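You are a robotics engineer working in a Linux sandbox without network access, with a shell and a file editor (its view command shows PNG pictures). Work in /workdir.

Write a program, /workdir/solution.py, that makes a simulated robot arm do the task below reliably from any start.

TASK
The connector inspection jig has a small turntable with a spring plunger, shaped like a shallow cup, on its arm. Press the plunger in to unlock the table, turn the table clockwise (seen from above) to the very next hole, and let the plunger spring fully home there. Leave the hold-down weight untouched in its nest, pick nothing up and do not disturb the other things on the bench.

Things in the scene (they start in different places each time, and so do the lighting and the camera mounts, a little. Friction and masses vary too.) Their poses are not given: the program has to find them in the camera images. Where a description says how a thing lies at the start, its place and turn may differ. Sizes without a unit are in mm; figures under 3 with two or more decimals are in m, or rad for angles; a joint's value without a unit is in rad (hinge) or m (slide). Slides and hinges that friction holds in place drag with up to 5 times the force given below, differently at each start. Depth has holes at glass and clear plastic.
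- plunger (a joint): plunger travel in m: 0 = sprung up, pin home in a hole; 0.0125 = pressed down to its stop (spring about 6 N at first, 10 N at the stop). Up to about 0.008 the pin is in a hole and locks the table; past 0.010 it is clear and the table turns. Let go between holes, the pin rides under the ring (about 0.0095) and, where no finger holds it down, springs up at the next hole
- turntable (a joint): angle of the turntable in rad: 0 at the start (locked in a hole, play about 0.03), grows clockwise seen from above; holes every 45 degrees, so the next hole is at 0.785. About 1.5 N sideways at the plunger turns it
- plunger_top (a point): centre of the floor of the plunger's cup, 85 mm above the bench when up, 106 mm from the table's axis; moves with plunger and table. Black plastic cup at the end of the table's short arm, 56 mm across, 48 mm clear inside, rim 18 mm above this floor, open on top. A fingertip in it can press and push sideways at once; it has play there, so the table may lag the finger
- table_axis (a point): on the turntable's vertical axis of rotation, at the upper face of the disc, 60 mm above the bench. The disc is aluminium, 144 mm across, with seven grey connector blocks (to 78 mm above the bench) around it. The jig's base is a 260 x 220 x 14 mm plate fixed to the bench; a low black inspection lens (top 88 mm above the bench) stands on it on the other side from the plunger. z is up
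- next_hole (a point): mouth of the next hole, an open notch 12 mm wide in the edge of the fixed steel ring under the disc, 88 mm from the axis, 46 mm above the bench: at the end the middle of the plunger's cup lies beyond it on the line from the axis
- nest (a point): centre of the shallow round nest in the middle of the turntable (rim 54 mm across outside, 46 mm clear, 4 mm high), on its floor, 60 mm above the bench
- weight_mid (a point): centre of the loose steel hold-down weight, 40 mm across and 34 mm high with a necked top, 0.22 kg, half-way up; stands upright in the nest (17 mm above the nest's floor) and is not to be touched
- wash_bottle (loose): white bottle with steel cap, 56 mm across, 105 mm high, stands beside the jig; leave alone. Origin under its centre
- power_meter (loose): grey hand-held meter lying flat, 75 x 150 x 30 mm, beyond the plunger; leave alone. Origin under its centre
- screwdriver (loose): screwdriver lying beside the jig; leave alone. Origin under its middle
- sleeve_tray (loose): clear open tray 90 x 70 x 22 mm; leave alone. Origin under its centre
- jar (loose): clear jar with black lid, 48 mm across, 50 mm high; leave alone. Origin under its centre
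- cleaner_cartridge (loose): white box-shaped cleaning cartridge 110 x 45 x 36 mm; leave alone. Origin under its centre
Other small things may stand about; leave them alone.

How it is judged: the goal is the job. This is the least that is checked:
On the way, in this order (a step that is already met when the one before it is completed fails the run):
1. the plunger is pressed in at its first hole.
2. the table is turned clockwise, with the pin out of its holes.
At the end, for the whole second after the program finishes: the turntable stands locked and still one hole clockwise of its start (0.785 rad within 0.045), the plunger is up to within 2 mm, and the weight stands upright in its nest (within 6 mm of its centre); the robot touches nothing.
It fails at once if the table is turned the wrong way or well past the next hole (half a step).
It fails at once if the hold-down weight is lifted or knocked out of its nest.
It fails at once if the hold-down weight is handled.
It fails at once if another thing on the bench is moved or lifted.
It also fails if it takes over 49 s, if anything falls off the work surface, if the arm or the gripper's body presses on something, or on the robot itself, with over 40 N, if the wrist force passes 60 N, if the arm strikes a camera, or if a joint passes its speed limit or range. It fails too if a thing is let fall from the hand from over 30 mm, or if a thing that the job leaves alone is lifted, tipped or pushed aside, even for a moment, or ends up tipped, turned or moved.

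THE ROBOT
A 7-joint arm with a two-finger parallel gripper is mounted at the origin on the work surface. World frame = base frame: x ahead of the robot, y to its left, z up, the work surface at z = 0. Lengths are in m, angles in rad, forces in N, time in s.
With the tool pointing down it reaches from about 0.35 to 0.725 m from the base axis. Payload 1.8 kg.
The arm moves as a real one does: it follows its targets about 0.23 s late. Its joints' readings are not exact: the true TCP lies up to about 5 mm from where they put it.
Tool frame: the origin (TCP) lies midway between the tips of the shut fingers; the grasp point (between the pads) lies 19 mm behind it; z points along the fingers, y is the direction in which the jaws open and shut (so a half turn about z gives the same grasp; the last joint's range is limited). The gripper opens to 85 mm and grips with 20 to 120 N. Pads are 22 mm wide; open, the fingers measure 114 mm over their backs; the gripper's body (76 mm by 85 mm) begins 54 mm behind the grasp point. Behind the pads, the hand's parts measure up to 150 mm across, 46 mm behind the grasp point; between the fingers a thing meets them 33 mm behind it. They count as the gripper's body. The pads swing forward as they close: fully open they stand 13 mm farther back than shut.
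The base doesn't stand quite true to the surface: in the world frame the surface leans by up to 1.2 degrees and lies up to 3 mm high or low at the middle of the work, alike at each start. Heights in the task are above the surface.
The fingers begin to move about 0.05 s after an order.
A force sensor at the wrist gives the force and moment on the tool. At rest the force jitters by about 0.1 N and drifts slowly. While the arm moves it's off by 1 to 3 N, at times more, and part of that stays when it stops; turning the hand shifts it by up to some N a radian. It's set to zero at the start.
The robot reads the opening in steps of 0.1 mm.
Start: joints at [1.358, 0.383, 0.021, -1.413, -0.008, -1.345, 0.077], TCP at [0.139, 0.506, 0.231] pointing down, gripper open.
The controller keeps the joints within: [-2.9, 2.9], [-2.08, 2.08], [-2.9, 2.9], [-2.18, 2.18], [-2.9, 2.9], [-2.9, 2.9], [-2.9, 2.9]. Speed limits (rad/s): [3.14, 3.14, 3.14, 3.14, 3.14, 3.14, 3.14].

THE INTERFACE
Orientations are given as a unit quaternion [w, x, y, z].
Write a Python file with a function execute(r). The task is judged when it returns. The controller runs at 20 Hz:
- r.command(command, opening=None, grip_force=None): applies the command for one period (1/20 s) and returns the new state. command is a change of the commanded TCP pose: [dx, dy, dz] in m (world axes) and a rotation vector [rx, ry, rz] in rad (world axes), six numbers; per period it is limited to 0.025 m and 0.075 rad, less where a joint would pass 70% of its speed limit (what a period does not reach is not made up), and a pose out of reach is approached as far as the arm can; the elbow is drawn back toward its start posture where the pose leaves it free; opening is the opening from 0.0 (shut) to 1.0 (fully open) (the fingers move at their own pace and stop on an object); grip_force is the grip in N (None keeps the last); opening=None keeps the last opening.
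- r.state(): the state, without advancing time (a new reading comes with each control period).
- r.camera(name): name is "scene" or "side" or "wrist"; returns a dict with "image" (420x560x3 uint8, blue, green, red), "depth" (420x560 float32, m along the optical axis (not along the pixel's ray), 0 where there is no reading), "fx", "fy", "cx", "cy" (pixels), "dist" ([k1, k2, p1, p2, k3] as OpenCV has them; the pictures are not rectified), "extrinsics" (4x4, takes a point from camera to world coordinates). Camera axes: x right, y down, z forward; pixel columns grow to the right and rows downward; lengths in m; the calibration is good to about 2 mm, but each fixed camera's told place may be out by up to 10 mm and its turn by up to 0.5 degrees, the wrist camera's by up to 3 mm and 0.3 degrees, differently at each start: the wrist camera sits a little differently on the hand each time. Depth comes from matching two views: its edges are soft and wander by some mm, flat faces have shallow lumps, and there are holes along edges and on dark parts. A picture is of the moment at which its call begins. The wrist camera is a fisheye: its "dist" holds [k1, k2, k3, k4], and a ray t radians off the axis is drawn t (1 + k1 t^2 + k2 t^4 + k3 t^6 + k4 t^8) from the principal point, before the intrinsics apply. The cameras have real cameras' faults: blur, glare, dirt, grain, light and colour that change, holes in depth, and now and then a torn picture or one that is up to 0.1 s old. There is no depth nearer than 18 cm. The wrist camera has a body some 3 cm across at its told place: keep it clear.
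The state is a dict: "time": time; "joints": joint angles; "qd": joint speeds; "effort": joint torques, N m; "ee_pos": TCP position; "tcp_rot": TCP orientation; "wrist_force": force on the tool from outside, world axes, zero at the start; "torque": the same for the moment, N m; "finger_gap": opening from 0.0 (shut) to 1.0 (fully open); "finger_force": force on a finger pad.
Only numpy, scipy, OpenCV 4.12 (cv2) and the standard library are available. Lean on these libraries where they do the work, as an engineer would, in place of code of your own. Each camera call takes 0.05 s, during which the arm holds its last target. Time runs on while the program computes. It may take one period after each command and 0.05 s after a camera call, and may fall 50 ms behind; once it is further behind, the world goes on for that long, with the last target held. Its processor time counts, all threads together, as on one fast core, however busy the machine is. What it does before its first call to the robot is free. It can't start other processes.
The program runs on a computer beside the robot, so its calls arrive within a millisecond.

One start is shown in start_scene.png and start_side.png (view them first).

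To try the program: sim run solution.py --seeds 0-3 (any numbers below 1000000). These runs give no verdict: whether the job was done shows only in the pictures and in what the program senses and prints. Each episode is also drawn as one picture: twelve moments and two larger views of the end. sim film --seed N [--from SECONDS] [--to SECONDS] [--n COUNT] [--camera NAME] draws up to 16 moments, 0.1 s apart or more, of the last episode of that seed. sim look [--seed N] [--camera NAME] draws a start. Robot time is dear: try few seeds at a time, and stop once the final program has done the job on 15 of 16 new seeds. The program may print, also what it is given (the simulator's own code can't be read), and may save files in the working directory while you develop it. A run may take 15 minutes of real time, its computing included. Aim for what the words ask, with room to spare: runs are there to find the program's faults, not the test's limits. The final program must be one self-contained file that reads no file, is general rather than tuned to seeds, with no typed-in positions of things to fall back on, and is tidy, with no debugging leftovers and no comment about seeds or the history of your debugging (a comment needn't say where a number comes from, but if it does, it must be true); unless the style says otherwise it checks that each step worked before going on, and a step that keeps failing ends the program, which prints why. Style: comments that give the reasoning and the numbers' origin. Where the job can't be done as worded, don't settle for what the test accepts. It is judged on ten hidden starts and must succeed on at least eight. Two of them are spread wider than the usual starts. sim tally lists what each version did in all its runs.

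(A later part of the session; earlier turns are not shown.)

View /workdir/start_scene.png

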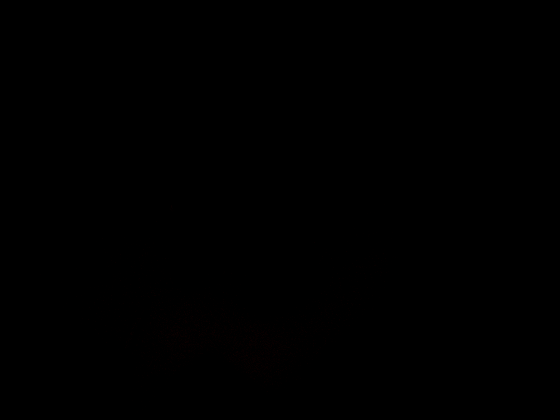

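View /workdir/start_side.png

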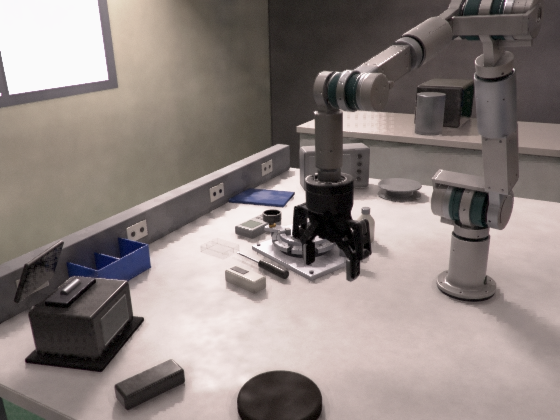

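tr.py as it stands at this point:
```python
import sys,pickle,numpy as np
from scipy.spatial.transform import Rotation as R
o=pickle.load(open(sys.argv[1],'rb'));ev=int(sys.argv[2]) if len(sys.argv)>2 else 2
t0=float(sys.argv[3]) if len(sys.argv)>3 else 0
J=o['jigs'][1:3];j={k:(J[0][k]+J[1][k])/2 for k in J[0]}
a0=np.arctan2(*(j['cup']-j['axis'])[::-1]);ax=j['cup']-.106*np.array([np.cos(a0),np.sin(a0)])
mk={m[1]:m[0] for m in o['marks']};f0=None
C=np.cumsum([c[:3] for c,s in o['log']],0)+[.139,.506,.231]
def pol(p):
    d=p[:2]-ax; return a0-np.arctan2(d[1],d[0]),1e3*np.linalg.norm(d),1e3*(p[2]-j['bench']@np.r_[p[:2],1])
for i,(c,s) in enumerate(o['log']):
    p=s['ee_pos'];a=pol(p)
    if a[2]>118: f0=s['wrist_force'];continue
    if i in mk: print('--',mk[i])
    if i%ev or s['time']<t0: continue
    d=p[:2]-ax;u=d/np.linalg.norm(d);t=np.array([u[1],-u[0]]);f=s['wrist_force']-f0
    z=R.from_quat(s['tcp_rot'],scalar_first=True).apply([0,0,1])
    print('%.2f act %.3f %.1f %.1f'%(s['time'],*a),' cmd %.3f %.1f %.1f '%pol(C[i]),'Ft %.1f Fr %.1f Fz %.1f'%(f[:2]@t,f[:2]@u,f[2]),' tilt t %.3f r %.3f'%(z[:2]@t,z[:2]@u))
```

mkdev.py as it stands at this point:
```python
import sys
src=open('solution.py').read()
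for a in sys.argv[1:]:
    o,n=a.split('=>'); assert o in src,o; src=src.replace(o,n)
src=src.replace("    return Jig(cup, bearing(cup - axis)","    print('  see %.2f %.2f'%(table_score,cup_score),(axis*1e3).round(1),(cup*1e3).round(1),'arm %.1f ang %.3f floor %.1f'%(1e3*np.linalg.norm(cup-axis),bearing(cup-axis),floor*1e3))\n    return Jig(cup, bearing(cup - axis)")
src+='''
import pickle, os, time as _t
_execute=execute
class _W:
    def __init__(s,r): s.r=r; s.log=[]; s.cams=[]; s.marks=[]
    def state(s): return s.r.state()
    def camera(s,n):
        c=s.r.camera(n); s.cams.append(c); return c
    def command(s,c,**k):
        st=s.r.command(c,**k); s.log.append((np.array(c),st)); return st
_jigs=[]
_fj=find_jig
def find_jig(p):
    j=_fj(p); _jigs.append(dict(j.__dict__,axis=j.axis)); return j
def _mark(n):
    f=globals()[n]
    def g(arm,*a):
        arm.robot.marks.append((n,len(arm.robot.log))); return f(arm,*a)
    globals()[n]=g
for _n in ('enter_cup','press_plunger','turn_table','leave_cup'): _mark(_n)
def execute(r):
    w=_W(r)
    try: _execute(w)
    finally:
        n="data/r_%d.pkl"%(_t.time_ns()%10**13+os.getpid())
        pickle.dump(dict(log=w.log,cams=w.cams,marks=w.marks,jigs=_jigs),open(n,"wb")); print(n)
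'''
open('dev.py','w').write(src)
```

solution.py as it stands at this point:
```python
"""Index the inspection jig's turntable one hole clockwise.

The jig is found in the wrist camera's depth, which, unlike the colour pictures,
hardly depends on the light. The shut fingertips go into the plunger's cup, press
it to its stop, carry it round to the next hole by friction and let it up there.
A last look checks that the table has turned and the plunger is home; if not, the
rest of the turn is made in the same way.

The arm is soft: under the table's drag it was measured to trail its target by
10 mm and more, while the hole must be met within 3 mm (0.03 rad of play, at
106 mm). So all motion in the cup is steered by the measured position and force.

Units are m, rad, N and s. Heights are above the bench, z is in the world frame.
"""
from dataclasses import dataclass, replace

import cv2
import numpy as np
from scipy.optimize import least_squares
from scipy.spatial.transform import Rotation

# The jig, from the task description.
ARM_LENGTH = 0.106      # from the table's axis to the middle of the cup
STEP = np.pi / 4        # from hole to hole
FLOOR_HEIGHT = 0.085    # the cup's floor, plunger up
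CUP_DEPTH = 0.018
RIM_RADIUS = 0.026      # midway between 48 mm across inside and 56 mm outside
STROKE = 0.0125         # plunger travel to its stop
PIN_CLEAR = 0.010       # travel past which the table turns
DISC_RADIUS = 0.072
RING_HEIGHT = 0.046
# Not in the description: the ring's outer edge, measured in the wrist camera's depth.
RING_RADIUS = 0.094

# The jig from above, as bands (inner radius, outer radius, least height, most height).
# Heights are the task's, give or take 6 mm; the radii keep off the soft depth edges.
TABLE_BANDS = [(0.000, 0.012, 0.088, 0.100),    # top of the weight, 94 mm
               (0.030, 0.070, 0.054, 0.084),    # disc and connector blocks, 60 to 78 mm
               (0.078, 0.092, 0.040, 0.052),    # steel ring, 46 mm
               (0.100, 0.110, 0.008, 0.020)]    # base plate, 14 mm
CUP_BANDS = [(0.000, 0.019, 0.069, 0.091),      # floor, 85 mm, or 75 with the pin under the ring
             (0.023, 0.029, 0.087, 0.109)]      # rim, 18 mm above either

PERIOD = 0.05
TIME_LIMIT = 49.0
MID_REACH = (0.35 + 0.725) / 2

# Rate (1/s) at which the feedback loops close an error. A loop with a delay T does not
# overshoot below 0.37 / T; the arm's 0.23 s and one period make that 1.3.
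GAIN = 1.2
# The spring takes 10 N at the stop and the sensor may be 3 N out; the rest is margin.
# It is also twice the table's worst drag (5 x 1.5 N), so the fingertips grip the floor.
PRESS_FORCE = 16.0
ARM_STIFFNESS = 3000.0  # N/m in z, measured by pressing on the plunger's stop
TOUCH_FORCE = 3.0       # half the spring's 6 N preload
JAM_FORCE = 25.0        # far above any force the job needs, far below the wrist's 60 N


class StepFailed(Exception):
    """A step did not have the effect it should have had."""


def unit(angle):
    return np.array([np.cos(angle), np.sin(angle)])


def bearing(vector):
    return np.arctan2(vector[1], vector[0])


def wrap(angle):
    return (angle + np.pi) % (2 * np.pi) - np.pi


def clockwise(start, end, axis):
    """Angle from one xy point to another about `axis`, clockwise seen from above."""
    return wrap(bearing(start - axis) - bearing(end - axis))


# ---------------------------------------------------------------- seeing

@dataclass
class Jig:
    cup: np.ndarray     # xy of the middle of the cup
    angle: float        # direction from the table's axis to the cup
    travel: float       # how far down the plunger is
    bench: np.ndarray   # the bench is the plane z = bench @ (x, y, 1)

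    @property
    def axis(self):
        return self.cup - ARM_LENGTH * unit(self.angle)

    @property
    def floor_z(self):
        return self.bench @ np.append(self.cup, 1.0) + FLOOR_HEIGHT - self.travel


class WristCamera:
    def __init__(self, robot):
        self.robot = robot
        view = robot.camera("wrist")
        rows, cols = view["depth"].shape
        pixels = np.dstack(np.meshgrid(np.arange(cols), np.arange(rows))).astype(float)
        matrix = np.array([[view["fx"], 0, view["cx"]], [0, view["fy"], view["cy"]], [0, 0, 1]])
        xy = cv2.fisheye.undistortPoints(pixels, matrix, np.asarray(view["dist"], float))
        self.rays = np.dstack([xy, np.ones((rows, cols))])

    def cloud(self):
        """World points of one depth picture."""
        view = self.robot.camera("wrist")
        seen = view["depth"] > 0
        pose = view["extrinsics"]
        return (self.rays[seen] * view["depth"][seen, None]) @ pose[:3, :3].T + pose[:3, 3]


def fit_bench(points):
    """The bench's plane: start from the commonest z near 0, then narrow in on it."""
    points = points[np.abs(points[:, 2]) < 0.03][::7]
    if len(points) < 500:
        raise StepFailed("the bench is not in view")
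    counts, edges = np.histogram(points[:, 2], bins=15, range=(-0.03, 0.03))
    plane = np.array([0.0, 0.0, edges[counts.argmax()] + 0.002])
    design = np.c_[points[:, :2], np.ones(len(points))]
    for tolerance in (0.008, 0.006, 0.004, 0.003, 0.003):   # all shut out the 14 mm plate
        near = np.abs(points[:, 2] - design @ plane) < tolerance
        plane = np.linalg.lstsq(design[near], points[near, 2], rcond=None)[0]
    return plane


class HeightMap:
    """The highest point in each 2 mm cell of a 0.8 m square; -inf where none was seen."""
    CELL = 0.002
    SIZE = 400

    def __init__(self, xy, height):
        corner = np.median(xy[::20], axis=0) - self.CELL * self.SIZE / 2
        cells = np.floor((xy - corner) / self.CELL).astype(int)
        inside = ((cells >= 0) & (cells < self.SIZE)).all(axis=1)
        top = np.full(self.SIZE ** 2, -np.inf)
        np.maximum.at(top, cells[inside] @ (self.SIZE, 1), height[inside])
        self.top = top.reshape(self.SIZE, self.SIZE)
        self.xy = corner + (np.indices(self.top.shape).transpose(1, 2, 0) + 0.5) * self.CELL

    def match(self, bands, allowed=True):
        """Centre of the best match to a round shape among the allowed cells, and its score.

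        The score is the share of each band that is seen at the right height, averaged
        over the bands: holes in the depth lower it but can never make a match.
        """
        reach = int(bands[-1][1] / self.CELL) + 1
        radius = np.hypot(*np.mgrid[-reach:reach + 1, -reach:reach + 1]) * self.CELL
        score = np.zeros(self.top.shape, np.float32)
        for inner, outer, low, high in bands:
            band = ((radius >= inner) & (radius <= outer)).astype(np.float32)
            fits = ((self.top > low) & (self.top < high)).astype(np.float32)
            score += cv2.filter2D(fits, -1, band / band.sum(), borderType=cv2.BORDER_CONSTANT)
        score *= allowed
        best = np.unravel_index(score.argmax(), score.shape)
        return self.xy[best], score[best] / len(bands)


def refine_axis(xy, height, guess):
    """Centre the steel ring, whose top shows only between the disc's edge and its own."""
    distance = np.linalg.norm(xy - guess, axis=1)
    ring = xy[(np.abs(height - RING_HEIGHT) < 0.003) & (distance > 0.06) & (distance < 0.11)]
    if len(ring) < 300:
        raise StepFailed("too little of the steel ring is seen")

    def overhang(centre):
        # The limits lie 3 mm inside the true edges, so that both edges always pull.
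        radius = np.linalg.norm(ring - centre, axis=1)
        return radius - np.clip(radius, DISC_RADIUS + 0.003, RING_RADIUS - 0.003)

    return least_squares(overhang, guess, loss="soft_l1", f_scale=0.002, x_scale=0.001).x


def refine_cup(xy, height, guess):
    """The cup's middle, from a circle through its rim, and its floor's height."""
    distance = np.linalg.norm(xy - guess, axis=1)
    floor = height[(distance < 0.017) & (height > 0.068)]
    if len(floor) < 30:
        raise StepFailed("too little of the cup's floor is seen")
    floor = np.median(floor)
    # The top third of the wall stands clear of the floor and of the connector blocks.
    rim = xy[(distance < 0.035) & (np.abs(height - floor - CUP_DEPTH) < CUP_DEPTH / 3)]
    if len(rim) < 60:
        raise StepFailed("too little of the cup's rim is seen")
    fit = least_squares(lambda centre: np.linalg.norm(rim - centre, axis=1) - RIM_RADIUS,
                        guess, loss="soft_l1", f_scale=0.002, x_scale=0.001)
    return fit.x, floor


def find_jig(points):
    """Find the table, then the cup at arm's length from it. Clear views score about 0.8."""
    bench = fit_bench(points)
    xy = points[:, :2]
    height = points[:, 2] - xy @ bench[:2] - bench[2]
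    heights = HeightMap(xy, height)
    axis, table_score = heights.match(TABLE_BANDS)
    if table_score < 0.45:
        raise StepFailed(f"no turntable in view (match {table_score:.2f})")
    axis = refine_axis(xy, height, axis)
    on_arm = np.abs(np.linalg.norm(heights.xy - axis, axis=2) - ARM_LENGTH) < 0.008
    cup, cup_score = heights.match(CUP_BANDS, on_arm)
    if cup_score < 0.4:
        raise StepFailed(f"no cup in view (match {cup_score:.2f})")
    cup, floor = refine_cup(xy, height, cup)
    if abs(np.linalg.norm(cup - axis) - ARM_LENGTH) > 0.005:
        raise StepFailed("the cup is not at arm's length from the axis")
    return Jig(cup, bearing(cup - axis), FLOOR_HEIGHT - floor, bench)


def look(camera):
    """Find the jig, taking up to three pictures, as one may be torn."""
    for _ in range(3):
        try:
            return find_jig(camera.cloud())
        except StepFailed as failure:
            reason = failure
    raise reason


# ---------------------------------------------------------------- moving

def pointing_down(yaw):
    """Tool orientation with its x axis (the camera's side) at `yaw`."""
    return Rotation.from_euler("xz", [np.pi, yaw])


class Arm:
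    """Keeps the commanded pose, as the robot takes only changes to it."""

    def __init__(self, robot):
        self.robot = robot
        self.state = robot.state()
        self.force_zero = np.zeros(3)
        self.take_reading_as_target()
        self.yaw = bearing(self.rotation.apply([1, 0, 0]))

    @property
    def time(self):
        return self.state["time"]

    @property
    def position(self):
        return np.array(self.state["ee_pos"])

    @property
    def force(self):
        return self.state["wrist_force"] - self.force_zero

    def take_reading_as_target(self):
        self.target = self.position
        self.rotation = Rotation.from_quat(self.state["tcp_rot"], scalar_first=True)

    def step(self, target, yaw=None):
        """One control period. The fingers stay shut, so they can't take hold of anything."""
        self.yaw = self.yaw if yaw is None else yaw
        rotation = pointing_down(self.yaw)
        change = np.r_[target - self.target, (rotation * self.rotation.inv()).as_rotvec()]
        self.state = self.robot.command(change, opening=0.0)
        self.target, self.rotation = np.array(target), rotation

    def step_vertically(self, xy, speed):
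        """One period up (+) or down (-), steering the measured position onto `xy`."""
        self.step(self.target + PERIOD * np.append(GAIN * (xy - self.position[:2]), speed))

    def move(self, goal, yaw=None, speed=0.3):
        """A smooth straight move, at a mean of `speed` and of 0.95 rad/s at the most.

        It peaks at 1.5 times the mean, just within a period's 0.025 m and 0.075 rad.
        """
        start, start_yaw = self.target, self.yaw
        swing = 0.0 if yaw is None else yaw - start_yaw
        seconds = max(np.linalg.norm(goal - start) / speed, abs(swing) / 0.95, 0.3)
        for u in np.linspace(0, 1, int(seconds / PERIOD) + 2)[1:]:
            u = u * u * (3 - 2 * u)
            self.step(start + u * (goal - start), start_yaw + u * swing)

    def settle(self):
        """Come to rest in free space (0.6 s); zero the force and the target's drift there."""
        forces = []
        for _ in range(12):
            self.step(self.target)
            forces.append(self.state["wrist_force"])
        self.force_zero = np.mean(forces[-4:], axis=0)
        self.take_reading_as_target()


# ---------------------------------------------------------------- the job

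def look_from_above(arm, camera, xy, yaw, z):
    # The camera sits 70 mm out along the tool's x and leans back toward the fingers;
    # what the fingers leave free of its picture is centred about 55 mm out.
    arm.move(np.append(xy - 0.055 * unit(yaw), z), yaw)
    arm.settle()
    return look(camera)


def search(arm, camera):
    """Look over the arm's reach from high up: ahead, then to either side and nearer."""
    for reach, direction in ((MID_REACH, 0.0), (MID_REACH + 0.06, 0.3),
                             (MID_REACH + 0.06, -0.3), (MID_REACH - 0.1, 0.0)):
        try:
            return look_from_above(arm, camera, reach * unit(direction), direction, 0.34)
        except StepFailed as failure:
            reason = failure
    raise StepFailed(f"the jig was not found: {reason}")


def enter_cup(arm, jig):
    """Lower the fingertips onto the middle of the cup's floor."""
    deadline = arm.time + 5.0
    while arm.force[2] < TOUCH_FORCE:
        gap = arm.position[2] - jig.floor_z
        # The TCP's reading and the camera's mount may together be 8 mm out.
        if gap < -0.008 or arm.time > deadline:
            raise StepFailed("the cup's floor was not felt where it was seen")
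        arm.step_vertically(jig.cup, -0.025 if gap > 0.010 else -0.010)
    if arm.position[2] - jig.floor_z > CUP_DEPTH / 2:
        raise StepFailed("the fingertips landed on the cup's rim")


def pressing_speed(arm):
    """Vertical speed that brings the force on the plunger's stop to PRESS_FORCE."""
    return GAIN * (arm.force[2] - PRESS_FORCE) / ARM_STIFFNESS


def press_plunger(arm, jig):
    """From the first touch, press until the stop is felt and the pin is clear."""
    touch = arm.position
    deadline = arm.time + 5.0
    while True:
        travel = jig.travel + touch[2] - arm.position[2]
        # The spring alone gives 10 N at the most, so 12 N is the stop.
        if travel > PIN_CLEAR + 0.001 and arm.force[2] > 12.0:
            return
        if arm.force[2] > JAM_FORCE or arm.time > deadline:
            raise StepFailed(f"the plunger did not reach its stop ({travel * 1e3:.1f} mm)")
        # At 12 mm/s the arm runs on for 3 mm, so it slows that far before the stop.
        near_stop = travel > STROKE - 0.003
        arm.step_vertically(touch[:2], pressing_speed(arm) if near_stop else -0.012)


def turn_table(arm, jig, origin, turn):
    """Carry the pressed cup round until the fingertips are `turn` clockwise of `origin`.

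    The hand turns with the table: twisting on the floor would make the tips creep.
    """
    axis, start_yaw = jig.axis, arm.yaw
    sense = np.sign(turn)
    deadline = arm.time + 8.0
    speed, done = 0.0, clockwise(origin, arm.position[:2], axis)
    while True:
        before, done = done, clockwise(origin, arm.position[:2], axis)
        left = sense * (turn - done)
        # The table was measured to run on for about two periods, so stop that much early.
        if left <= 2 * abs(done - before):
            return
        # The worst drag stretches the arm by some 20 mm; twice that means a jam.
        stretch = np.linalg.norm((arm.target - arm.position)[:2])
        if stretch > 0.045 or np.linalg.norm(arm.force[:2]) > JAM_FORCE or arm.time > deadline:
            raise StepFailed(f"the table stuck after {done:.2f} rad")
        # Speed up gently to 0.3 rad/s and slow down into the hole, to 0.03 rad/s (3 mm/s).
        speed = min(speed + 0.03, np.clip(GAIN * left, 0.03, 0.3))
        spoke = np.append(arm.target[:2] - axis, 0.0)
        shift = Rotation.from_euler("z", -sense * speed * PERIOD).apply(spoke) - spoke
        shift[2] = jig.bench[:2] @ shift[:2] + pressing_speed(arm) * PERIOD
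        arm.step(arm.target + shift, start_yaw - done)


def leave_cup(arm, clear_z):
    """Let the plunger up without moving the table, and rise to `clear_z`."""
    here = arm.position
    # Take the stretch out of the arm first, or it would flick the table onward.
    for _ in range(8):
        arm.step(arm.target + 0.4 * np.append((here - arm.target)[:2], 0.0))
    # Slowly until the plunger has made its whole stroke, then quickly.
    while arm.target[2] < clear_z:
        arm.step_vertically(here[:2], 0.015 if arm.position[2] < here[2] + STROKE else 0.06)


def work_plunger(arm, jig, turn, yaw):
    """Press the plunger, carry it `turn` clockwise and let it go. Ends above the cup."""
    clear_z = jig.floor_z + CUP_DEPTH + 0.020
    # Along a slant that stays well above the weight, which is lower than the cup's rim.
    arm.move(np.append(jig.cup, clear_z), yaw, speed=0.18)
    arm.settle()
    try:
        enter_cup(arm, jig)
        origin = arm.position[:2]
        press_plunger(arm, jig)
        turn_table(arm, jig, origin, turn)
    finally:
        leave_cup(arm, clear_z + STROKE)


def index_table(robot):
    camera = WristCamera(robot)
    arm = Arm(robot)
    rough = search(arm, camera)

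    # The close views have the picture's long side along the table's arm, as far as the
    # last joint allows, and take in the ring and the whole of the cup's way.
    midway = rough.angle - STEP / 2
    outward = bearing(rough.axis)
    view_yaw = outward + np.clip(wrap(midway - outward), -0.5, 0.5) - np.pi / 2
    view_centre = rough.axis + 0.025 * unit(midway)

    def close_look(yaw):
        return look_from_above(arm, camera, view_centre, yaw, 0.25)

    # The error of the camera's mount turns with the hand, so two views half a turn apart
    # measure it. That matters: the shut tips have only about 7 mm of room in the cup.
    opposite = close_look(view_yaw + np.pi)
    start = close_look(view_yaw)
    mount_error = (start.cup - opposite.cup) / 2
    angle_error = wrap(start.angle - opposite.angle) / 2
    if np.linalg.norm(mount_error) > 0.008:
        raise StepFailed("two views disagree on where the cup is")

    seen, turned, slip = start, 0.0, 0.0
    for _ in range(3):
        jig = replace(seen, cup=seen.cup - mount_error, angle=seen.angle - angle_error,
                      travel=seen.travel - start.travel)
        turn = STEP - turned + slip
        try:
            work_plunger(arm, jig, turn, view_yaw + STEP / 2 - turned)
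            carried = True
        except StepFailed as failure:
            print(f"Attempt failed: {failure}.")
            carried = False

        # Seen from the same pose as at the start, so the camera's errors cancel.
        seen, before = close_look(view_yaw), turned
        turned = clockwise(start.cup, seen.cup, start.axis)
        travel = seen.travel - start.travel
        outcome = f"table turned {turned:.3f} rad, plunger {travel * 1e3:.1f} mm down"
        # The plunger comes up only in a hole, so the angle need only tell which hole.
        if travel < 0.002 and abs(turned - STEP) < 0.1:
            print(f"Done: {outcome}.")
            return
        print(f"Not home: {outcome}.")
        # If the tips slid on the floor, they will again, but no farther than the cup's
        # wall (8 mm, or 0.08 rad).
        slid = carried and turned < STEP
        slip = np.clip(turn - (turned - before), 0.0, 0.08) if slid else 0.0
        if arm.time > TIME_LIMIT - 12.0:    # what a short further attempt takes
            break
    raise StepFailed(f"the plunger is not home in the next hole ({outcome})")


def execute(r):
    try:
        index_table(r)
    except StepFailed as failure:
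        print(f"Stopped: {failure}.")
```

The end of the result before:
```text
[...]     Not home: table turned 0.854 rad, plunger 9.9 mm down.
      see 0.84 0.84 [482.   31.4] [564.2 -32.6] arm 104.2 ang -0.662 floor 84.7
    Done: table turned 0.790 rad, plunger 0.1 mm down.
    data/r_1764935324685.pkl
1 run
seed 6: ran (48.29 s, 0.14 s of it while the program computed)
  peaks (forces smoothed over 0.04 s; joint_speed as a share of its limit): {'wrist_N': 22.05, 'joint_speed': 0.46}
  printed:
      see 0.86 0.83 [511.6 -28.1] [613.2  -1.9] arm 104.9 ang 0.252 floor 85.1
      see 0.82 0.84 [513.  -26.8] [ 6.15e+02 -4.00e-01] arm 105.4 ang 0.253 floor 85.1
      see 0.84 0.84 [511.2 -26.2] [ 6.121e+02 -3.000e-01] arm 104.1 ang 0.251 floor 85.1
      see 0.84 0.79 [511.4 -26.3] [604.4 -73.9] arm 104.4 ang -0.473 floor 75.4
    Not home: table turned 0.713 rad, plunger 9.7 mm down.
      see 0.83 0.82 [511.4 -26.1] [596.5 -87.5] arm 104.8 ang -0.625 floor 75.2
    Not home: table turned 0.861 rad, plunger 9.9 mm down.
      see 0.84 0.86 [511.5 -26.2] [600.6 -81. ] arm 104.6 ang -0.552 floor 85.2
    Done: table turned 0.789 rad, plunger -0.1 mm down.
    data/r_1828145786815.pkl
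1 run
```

```bash
cd /workdir; python3 tr.py data/r_1828145786815.pkl 5 | head -60
```

```text
11.05 act 0.028 118.1 114.7  cmd 0.029 117.4 108.3  Ft -0.3 Fr -0.1 Fz -0.1  tilt t -0.000 r 0.001
11.30 act 0.027 117.7 108.0  cmd 0.029 117.7 102.1  Ft -0.1 Fr 0.1 Fz -0.1  tilt t -0.000 r 0.000
11.55 act 0.027 117.8 101.7  cmd 0.029 118.0 95.8  Ft -0.3 Fr 0.4 Fz -0.1  tilt t -0.001 r -0.000
11.80 act 0.027 118.0 95.4  cmd 0.029 118.2 89.6  Ft -0.2 Fr 0.5 Fz 0.0  tilt t -0.001 r -0.000
12.05 act 0.024 117.0 90.1  cmd 0.030 118.6 86.3  Ft -1.3 Fr -1.4 Fz 3.1  tilt t -0.001 r -0.004
-- press_plunger
12.30 act 0.025 117.4 87.7  cmd 0.030 118.5 83.3  Ft -1.5 Fr -3.1 Fz 5.9  tilt t -0.001 r -0.003
12.55 act 0.025 117.4 85.0  cmd 0.030 118.4 80.3  Ft -1.5 Fr -3.1 Fz 7.0  tilt t -0.001 r -0.003
12.80 act 0.025 117.5 82.3  cmd 0.029 118.3 77.3  Ft -1.7 Fr -3.6 Fz 7.3  tilt t -0.001 r -0.002
13.05 act 0.025 117.5 79.6  cmd 0.029 118.1 74.8  Ft -1.9 Fr -3.2 Fz 7.8  tilt t -0.000 r -0.002
13.30 act 0.025 117.6 77.8  cmd 0.029 118.0 74.0  Ft -1.8 Fr -3.4 Fz 8.5  tilt t -0.000 r -0.001
13.55 act 0.018 117.2 76.4  cmd 0.029 117.8 73.3  Ft -1.1 Fr -3.8 Fz -0.1  tilt t -0.003 r -0.002
13.80 act 0.018 117.2 75.3  cmd 0.031 117.8 72.3  Ft -1.6 Fr -3.2 Fz 7.5  tilt t -0.002 r -0.002
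14.05 act 0.018 117.2 74.5  cmd 0.033 117.7 71.5  Ft -1.8 Fr -3.2 Fz 7.6  tilt t -0.003 r -0.001
14.30 act 0.018 117.2 73.8  cmd 0.034 117.7 70.7  Ft -2.1 Fr -3.3 Fz 7.9  tilt t -0.003 r -0.001
14.55 act 0.018 117.2 73.0  cmd 0.036 117.7 70.0  Ft -2.3 Fr -3.4 Fz 8.2  tilt t -0.004 r -0.001
14.80 act 0.018 117.2 72.3  cmd 0.038 117.6 69.2  Ft -2.4 Fr -3.4 Fz 8.6  tilt t -0.004 r -0.001
15.05 act 0.018 117.2 71.7  cmd 0.040 117.6 68.5  Ft -2.4 Fr -3.4 Fz 8.8  tilt t -0.004 r -0.001
15.30 act 0.018 117.2 71.0  cmd 0.042 117.5 67.8  Ft -2.7 Fr -3.4 Fz 9.0  tilt t -0.005 r -0.001
15.55 act 0.019 117.2 70.5  cmd 0.044 117.5 67.2  Ft -2.8 Fr -3.5 Fz 9.7  tilt t -0.005 r -0.001
15.80 act 0.024 117.3 70.5  cmd 0.045 117.4 66.7  Ft -2.9 Fr -3.7 Fz 11.3  tilt t -0.004 r -0.000
-- turn_table
16.05 act 0.029 117.3 70.5  cmd 0.049 117.4 66.3  Ft -2.9 Fr -4.2 Fz 12.7  tilt t -0.003 r 0.000
16.30 act 0.038 117.3 70.4  cmd 0.082 117.5 66.0  Ft -2.8 Fr -4.2 Fz 14.2  tilt t -0.003 r 0.001
16.55 act 0.061 117.2 70.4  cmd 0.145 117.7 66.0  Ft -3.9 Fr -3.6 Fz 18.0  tilt t -0.005 r 0.002
16.80 act 0.101 117.3 70.3  cmd 0.212 117.8 66.3  Ft -4.2 Fr -6.0 Fz 19.3  tilt t -0.009 r 0.002
17.05 act 0.158 117.2 70.3  cmd 0.278 117.8 66.6  Ft -4.1 Fr -5.7 Fz 18.3  tilt t -0.011 r 0.002
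17.30 act 0.218 117.2 70.3  cmd 0.345 117.8 66.8  Ft -4.6 Fr -5.5 Fz 17.3  tilt t -0.013 r 0.002
17.55 act 0.281 117.1 70.3  cmd 0.411 117.7 66.9  Ft -4.2 Fr -3.8 Fz 15.9  tilt t -0.013 r 0.002
17.80 act 0.347 116.9 70.3  cmd 0.478 117.5 66.9  Ft -3.7 Fr -2.1 Fz 14.6  tilt t -0.013 r 0.002
18.05 act 0.415 116.9 70.3  cmd 0.545 117.3 66.7  Ft -3.6 Fr -3.2 Fz 12.6  tilt t -0.013 r 0.002
18.30 act 0.484 116.8 70.3  cmd 0.612 117.0 66.3  Ft -3.0 Fr -4.3 Fz 14.5  tilt t -0.012 r 0.001
18.55 act 0.558 116.8 70.2  cmd 0.674 116.7 66.4  Ft -2.9 Fr -5.5 Fz 20.1  tilt t -0.010 r 0.001
18.80 act 0.620 116.7 70.2  cmd 0.716 116.5 66.8  Ft -2.6 Fr -5.4 Fz 19.7  tilt t -0.008 r 0.001
19.05 act 0.674 116.6 70.2  cmd 0.741 116.3 67.1  Ft -2.2 Fr -5.4 Fz 17.9  tilt t -0.005 r 0.001
19.30 act 0.704 116.5 70.2  cmd 0.751 116.2 67.3  Ft -1.7 Fr -4.9 Fz 17.6  tilt t -0.003 r 0.001
19.55 act 0.720 116.4 70.2  cmd 0.758 116.2 67.5  Ft -1.5 Fr -4.5 Fz 16.6  tilt t -0.003 r 0.001
-- leave_cup
19.80 act 0.729 116.5 70.2  cmd 0.726 116.8 67.4  Ft -0.4 Fr -6.6 Fz 18.3  tilt t -0.000 r 0.001
20.05 act 0.729 116.5 70.2  cmd 0.722 116.8 68.9  Ft 0.2 Fr -7.3 Fz 19.4  tilt t 0.003 r 0.000
20.30 act 0.729 116.3 70.3  cmd 0.720 116.8 72.7  Ft 0.2 Fr -4.8 Fz 12.9  tilt t 0.004 r -0.001
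20.55 act 0.729 116.2 71.4  cmd 0.717 116.9 76.4  Ft -0.4 Fr -1.6 Fz 8.9  tilt t 0.004 r -0.002
20.80 act 0.729 116.1 73.2  cmd 0.714 116.9 80.2  Ft -0.1 Fr -1.0 Fz 3.7  tilt t 0.004 r -0.003
21.05 act 0.714 115.5 77.4  cmd 0.714 117.3 83.9  Ft 0.3 Fr -0.7 Fz -0.7  tilt t 0.001 r -0.004
21.30 act 0.712 116.8 83.8  cmd 0.716 117.3 89.9  Ft -0.4 Fr -1.0 Fz -0.5  tilt t -0.000 r -0.001
21.55 act 0.714 117.0 92.9  cmd 0.718 117.2 104.9  Ft -0.2 Fr -1.0 Fz -0.4  tilt t -0.001 r -0.000
21.80 act 0.716 117.0 107.1  cmd 0.719 117.0 119.9  Ft -0.7 Fr -1.1 Fz -0.5  tilt t -0.001 r -0.000
24.60 act 0.721 104.3 115.4  cmd 0.718 105.8 113.6  Ft -0.5 Fr 0.3 Fz 0.3  tilt t -0.001 r -0.001
24.85 act 0.709 105.2 114.3  cmd 0.718 105.8 113.6  Ft 0.1 Fr 0.3 Fz 0.8  tilt t 0.001 r 0.001
-- enter_cup
25.10 act 0.712 106.0 113.4  cmd 0.719 106.0 108.6  Ft -0.6 Fr 0.5 Fz 0.9  tilt t -0.001 r 0.001
25.35 act 0.711 107.5 109.4  cmd 0.719 105.7 102.3  Ft -0.4 Fr 0.4 Fz 1.0  tilt t -0.002 r 0.003
25.60 act 0.716 105.9 102.2  cmd 0.719 105.4 96.1  Ft -0.3 Fr 0.5 Fz 0.7  tilt t -0.001 r 0.000
25.85 act 0.717 105.4 95.7  cmd 0.718 105.5 89.8  Ft -0.3 Fr 0.6 Fz 0.7  tilt t -0.001 r -0.000
26.10 act 0.716 105.4 89.4  cmd 0.717 105.7 83.6  Ft 0.0 Fr 0.2 Fz 0.6  tilt t -0.001 r -0.001
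26.35 act 0.715 105.6 83.1  cmd 0.716 105.9 78.1  Ft -0.3 Fr 0.4 Fz 0.5  tilt t -0.001 r -0.001
26.60 act 0.714 105.7 78.4  cmd 0.716 106.0 75.5  Ft -0.4 Fr 0.4 Fz 0.8  tilt t -0.001 r -0.001
26.85 act 0.714 105.8 75.6  cmd 0.715 106.1 73.0  Ft -0.3 Fr 0.2 Fz 1.1  tilt t -0.001 r -0.001
27.10 act 0.713 105.9 73.2  cmd 0.715 106.1 70.5  Ft -0.4 Fr 0.0 Fz 2.8  tilt t -0.001 r -0.001
-- press_plunger
Exception ignored on flushing sys.stdout:
BrokenPipeError: [Errno 32] Broken pipe
```

```bash
cd /workdir; python3 - <<'E'
s=open('solution.py').read()
def rep(a,b):
    global s
    assert s.count(a)==1,a; s=s.replace(a,b)
rep('''    """Look over the arm's reach from high up: ahead, then to either side and nearer."""
    for reach, direction in ((MID_REACH, 0.0), (MID_REACH + 0.06, 0.3),
                             (MID_REACH + 0.06, -0.3), (MID_REACH - 0.1, 0.0)):
        try:
            return look_from_above(arm, camera, reach * unit(direction), direction, 0.34)
''','''    """Look over the arm's reach from high up: ahead, then farther out to each side, then nearer.

    Each view takes in about 0.3 m of the reach and 0.6 m across it.
    """
    for offset, direction in ((0.04, 0.0), (0.08, 0.3), (0.08, -0.3), (-0.06, 0.0)):
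        try:
            centre = (MID_REACH + offset) * unit(direction)
            return look_from_above(arm, camera, centre, direction, 0.36)
''')
rep("""        # If the tips slid on the floor, they will again, but no farther than the cup's
        # wall (8 mm, or 0.08 rad).
""","""        # If the tips slid on the floor, they will again, but no farther than the cup's
        # wall: 22 mm pads in 48 mm have 13 mm to go, or 0.12 rad.
""")
rep("0.0, 0.08) if slid","0.0, 0.12) if slid")
rep("TIME_LIMIT - 12.0:    # what a short further attempt takes","TIME_LIMIT - 13.0:    # a further attempt was timed at 10 to 12 s")
rep("That matters: the shut tips have only about 7 mm of room in the cup.","That matters: the shut fingers (22 x 29 mm) have about 7 mm of room in the cup.")
rep("""so two views half a turn apart
    # measure it. That matters: the shut fingers (22 x 29 mm) have about 7 mm of room in the cup.""","""so two views half a turn apart
    # measure it. It matters: the shut fingers (22 x 29 mm) have 7 mm of room in the cup.""")
rep("    # Along a slant that stays well above the weight, which is lower than the cup's rim.\n","    # The whole way there lies above the cup's rim, the highest part of the jig.\n")
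open('solution.py','w').write(s)
E
python3 mkdev.py "            return look_from_above(arm, camera, centre, direction, 0.36)=>            j=look_from_above(arm, camera, centre, direction, 0.36); print(arm.time,arm.position.round(3),arm.state['joints'].round(2))
            if offset>0: raise StepFailed('x')
            return j" "    raise StepFailed(f\"the jig was not found: {reason}\")=>    print(reason); return j"; sim run dev.py --seeds 7| grep -v drawn
sim run solution.py --seeds 100-107 | grep -v drawn
```

```text
seed 7: ran (27.31 s, 0.06 s of it while the program computed)
  peaks (forces smoothed over 0.04 s; joint_speed as a share of its limit): {'wrist_N': 22.31, 'joint_speed': 0.45}
  printed:
      see 0.82 0.80 [491.3  18.6] [596.4  -1.7] arm 107.0 ang -0.190 floor 85.0
    2.85 [0.526 0.002 0.363] [ 0.24  0.43 -0.28 -1.02  0.11 -1.7  -0.01]
      see 0.78 0.80 [494.3  17.2] [598.7  -1.5] arm 106.0 ang -0.177 floor 85.0
    4.05 [0.537 0.165 0.362] [ 0.39  0.47 -0.05 -0.92  0.02 -1.74  0.05]
      see 0.51 0.81 [490.1  19.5] [593.5  -1.6] arm 105.5 ang -0.201 floor 85.3
    5.85 [ 0.539 -0.164  0.359] [-0.17  0.49 -0.11 -0.91  0.05 -1.74  0.03]
      see 0.86 0.83 [492.4  19.9] [596.3  -1.3] arm 106.0 ang -0.201 floor 85.0
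    7.2 [ 0.422 -0.004  0.361] [ 0.1   0.13 -0.02 -1.4   0.   -1.62  0.08]
      see 0.82 0.97 [493.   19.5] [ 5.965e+02 -5.000e-01] arm 105.5 ang -0.192 floor 85.1
      see 0.84 0.90 [494.1  19.7] [ 5.966e+02 -1.000e-01] arm 104.4 ang -0.191 floor 85.1
      see 0.84 0.88 [494.2  19.9] [552.7 -67.6] arm 105.3 ang -0.981 floor 85.1
    Done: table turned 0.778 rad, plunger -0.0 mm down.
    data/r_1897753033872.pkl
1 run
seed 100: ran (23.41 s, 0.11 s of it while the program computed)
  peaks (forces smoothed over 0.04 s; joint_speed as a share of its limit): {'wrist_N': 22.6, 'joint_speed': 0.46}
  printed:
    Done: table turned 0.780 rad, plunger 0.1 mm down.
seed 101: ran (23.75 s, 0.05 s of it while the program computed)
  peaks (forces smoothed over 0.04 s; joint_speed as a share of its limit): {'wrist_N': 21.91, 'joint_speed': 0.46}
  printed:
    Done: table turned 0.793 rad, plunger -0.0 mm down.
seed 102: ran (22.2 s)
  peaks (forces smoothed over 0.04 s; joint_speed as a share of its limit): {'wrist_N': 22.16, 'joint_speed': 0.5}
  printed:
    Done: table turned 0.781 rad, plunger 0.1 mm down.
seed 103: ran (24.0 s, 0.05 s of it while the program computed)
  peaks (forces smoothed over 0.04 s; joint_speed as a share of its limit): {'wrist_N': 23.2, 'joint_speed': 0.46}
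  printed:
    Done: table turned 0.788 rad, plunger 0.2 mm down.
seed 104: ran (22.76 s, 0.06 s of it while the program computed)
  peaks (forces smoothed over 0.04 s; joint_speed as a share of its limit): {'wrist_N': 22.8, 'joint_speed': 0.45}
  printed:
    Done: table turned 0.786 rad, plunger -0.0 mm down.
seed 105: ran (23.2 s)
  peaks (forces smoothed over 0.04 s; joint_speed as a share of its limit): {'wrist_N': 23.2, 'joint_speed': 0.46}
  printed:
    Done: table turned 0.790 rad, plunger -0.0 mm down.
seed 106: ran (23.2 s, 0.05 s of it while the program computed)
  peaks (forces smoothed over 0.04 s; joint_speed as a share of its limit): {'wrist_N': 21.0, 'joint_speed': 0.45}
  printed:
    Done: table turned 0.788 rad, plunger 0.1 mm down.
seed 107: ran (23.75 s, 0.05 s of it while the program computed)
  peaks (forces smoothed over 0.04 s; joint_speed as a share of its limit): {'wrist_N': 22.84, 'joint_speed': 0.46}
  printed:
    Done: table turned 0.793 rad, plunger 0.2 mm down.
8 run
```

```bash
cd /workdir; sim run solution.py --seeds 108-115 | grep -v drawn; sim tally; python3 - <<'E'
import cv2,glob,numpy as np
for name,seeds in (('m.png',range(100,108)),('m2.png',range(108,116))):
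    T=[]
    for s in seeds:
        im=cv2.imread(sorted(glob.glob(f'pics/film_*_{s}.png'))[-1])
        a=im[0:225,0:300][40:200,60:273]; b=im[450:675,900:1200][40:200,60:273]
        T.append(np.hstack([np.vstack([cv2.resize(a,(240,180)),cv2.resize(b,(240,180))]),cv2.resize(im[675:,:600],(480,360))]))
    cv2.imwrite(name,np.vstack([np.hstack(T[i:i+2]) for i in range(0,8,2)]))
E
```

View /workdir/m.png

View /workdir/m2.png

```text
seed 108: ran (22.8 s)
  peaks (forces smoothed over 0.04 s; joint_speed as a share of its limit): {'wrist_N': 21.88, 'joint_speed': 0.46}
  printed:
    Done: table turned 0.791 rad, plunger 0.0 mm down.
seed 109: ran (23.05 s, 0.05 s of it while the program computed)
  peaks (forces smoothed over 0.04 s; joint_speed as a share of its limit): {'wrist_N': 22.19, 'joint_speed': 0.46}
  printed:
    Done: table turned 0.793 rad, plunger 0.1 mm down.
seed 110: ran (23.45 s, 0.05 s of it while the program computed)
  peaks (forces smoothed over 0.04 s; joint_speed as a share of its limit): {'wrist_N': 22.59, 'joint_speed': 0.45}
  printed:
    Done: table turned 0.790 rad, plunger -0.0 mm down.
seed 111: ran (23.36 s, 0.06 s of it while the program computed)
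  peaks (forces smoothed over 0.04 s; joint_speed as a share of its limit): {'wrist_N': 20.34, 'joint_speed': 0.49}
  printed:
    Done: table turned 0.795 rad, plunger 0.0 mm down.
seed 112: ran (23.11 s, 0.06 s of it while the program computed)
  peaks (forces smoothed over 0.04 s; joint_speed as a share of its limit): {'wrist_N': 21.78, 'joint_speed': 0.45}
  printed:
    Done: table turned 0.789 rad, plunger -0.1 mm down.
seed 113: ran (23.2 s, 0.05 s of it while the program computed)
  peaks (forces smoothed over 0.04 s; joint_speed as a share of its limit): {'wrist_N': 23.58, 'joint_speed': 0.47}
  printed:
    Done: table turned 0.791 rad, plunger -0.1 mm down.
seed 114: ran (23.1 s)
  peaks (forces smoothed over 0.04 s; joint_speed as a share of its limit): {'wrist_N': 20.17, 'joint_speed': 0.49}
  printed:
    Done: table turned 0.796 rad, plunger 0.2 mm down.
seed 115: ran (23.25 s)
  peaks (forces smoothed over 0.04 s; joint_speed as a share of its limit): {'wrist_N': 19.97, 'joint_speed': 0.47}
  printed:
    Done: table turned 0.795 rad, plunger -0.1 mm down.
8 run
version 1, c0.py: 1 runs, on seeds 0; peak wrist force 1 N, highest fall 0 mm, largest shift of a thing to be left alone 0 mm
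version 2, c1.py: 4 runs, on seeds 0-3; peak wrist force 2 N, highest fall 0 mm, largest shift of a thing to be left alone 0 mm
version 3, dev.py: 2 runs, on seeds 0-1; peak wrist force 27 N, highest fall 0 mm, largest shift of a thing to be left alone 0 mm
version 4, dev.py: 4 runs, on seeds 0-3; peak wrist force 22 N, highest fall 0 mm, largest shift of a thing to be left alone 0 mm
version 5, dev.py: 1 runs, on seeds 4; peak wrist force 22 N, highest fall 0 mm, largest shift of a thing to be left alone 0 mm
version 6, dev.py: 1 runs, on seeds 5; peak wrist force 23 N, highest fall 0 mm, largest shift of a thing to be left alone 0 mm
version 7, dev.py: 1 runs, on seeds 6; peak wrist force 22 N, highest fall 0 mm, largest shift of a thing to be left alone 0 mm
version 8, dev.py: 1 runs, on seeds 7; peak wrist force 22 N, highest fall 0 mm, largest shift of a thing to be left alone 0 mm
version 9, solution.py as it stands: 16 runs, on seeds 100-115; peak wrist force 24 N, highest fall 0 mm, largest shift of a thing to be left alone 0 mm
```

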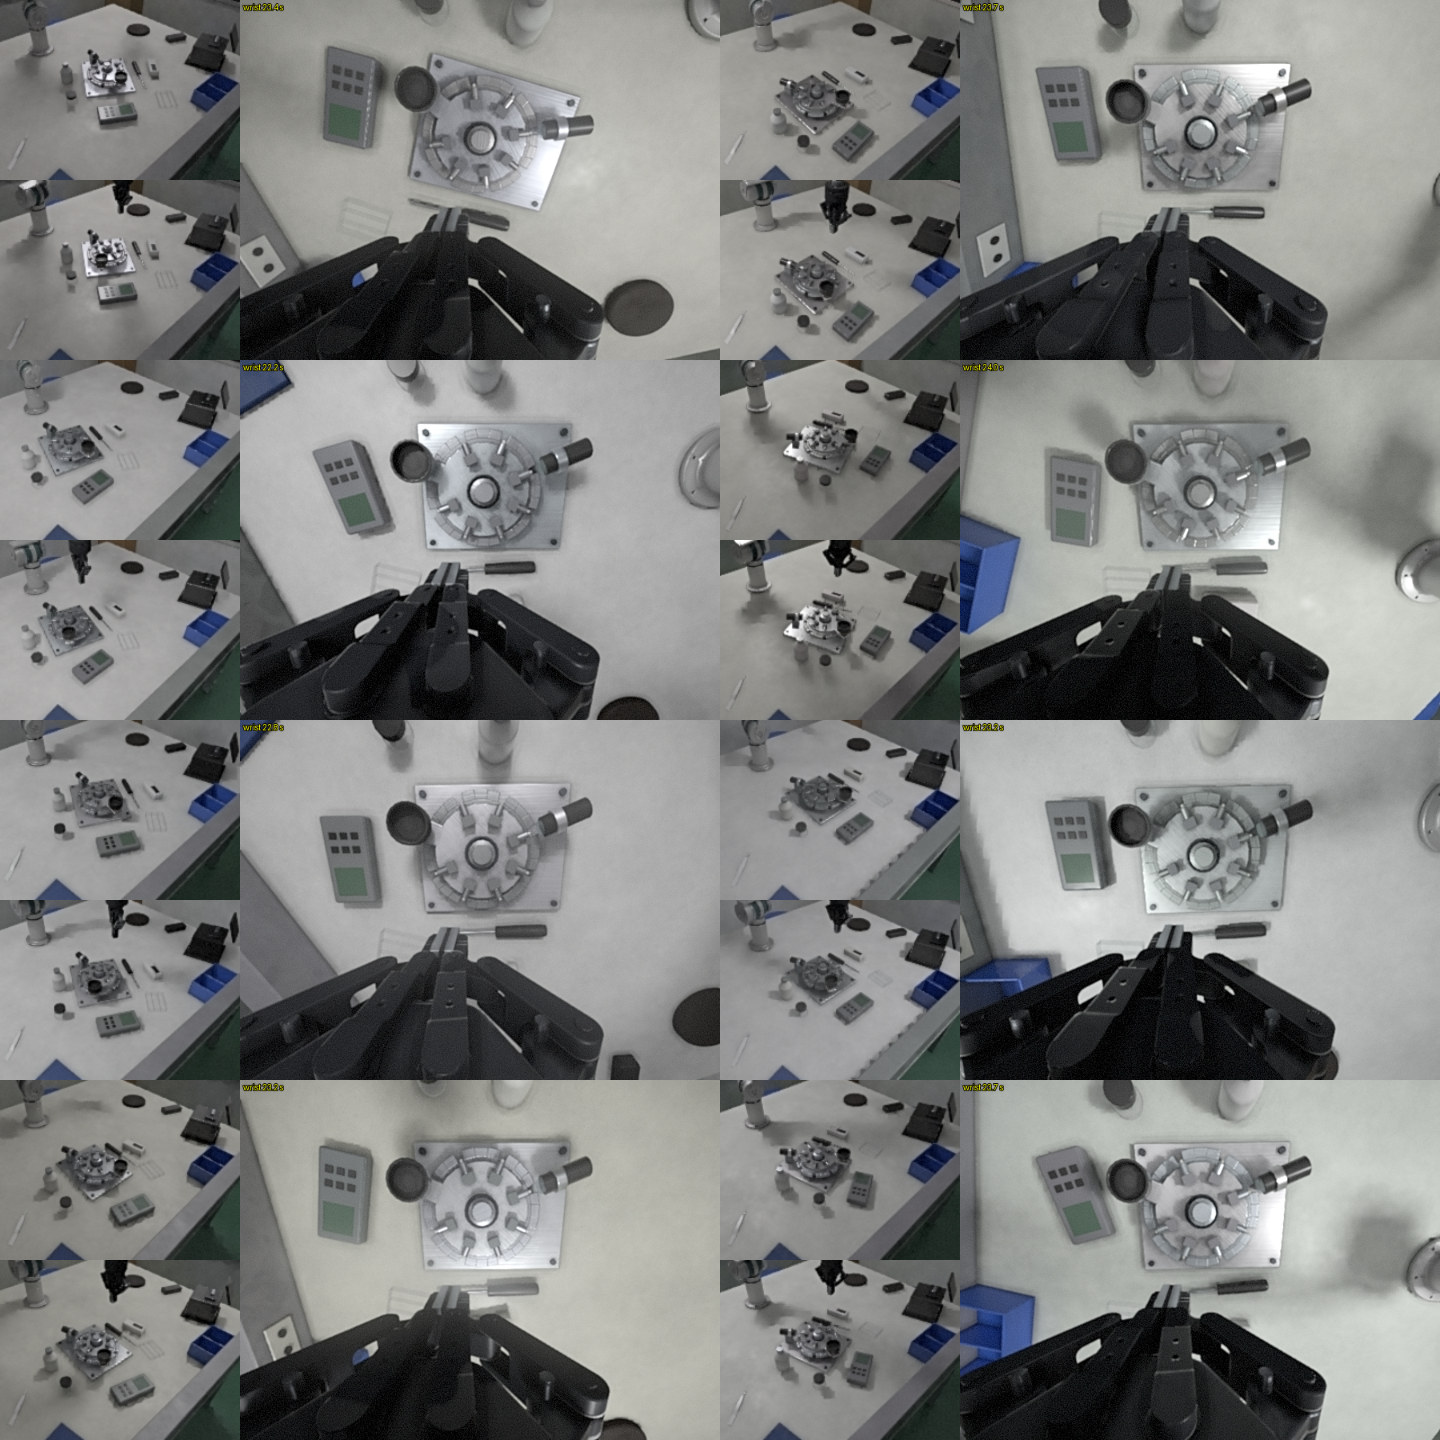

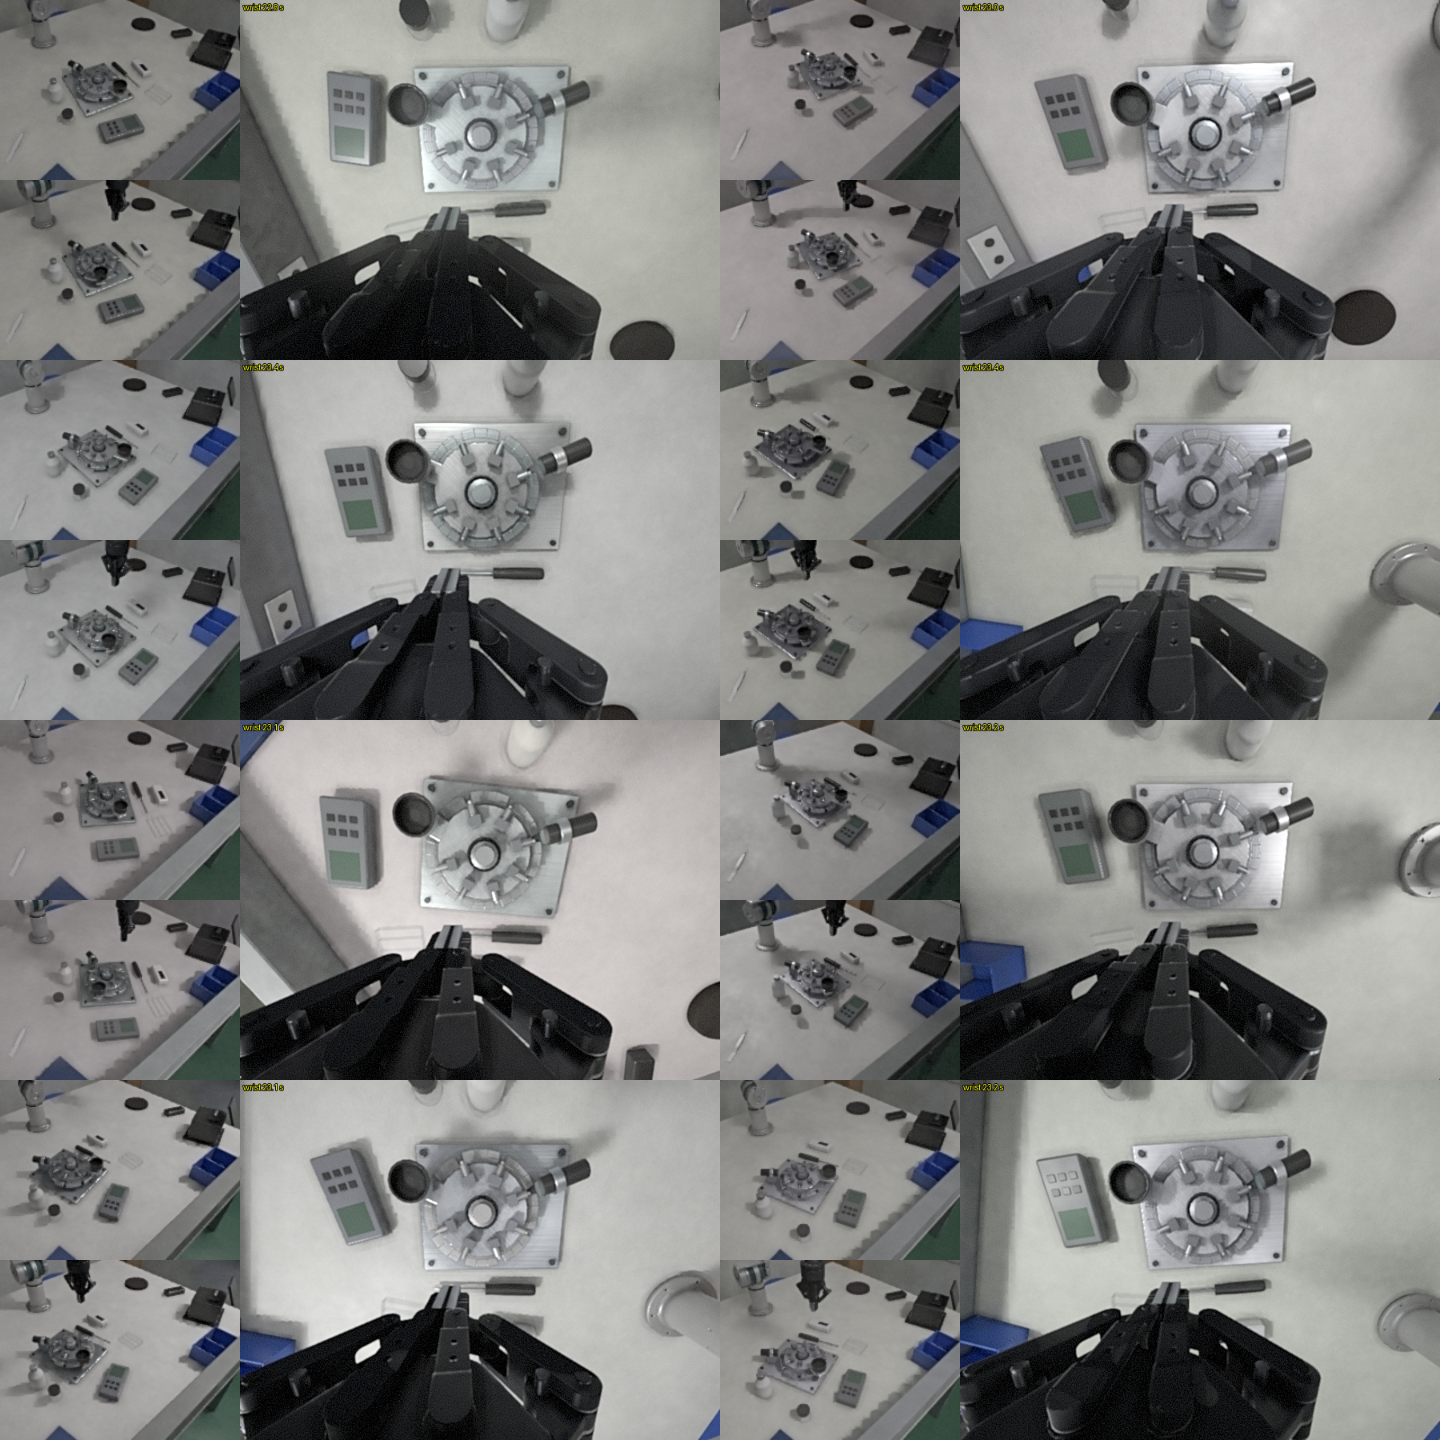

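```bash
cd /workdir; python3 - <<'E'
import ast
s=open('solution.py').read()
a="# The worst drag stretches the arm by some 20 mm; twice that means a jam."
assert a in s
t=s.replace(a,"# A stiff table was measured to stretch the arm by 20 mm; over twice that is a jam.")
assert ast.dump(ast.parse(s))==ast.dump(ast.parse(t))
open('solution.py','w').write(t)
E
grep -nE "DBG|seed|pickle|open\(" solution.py; rm -rf data dev.py mkdev.py c0.py c1.py p1.py p2.py tr.py lib.py m.png m2.png __pycache__; ls; wc -l solution.py
```

```text
pics
solution.py
start_scene.png
start_side.png
460 solution.py
```

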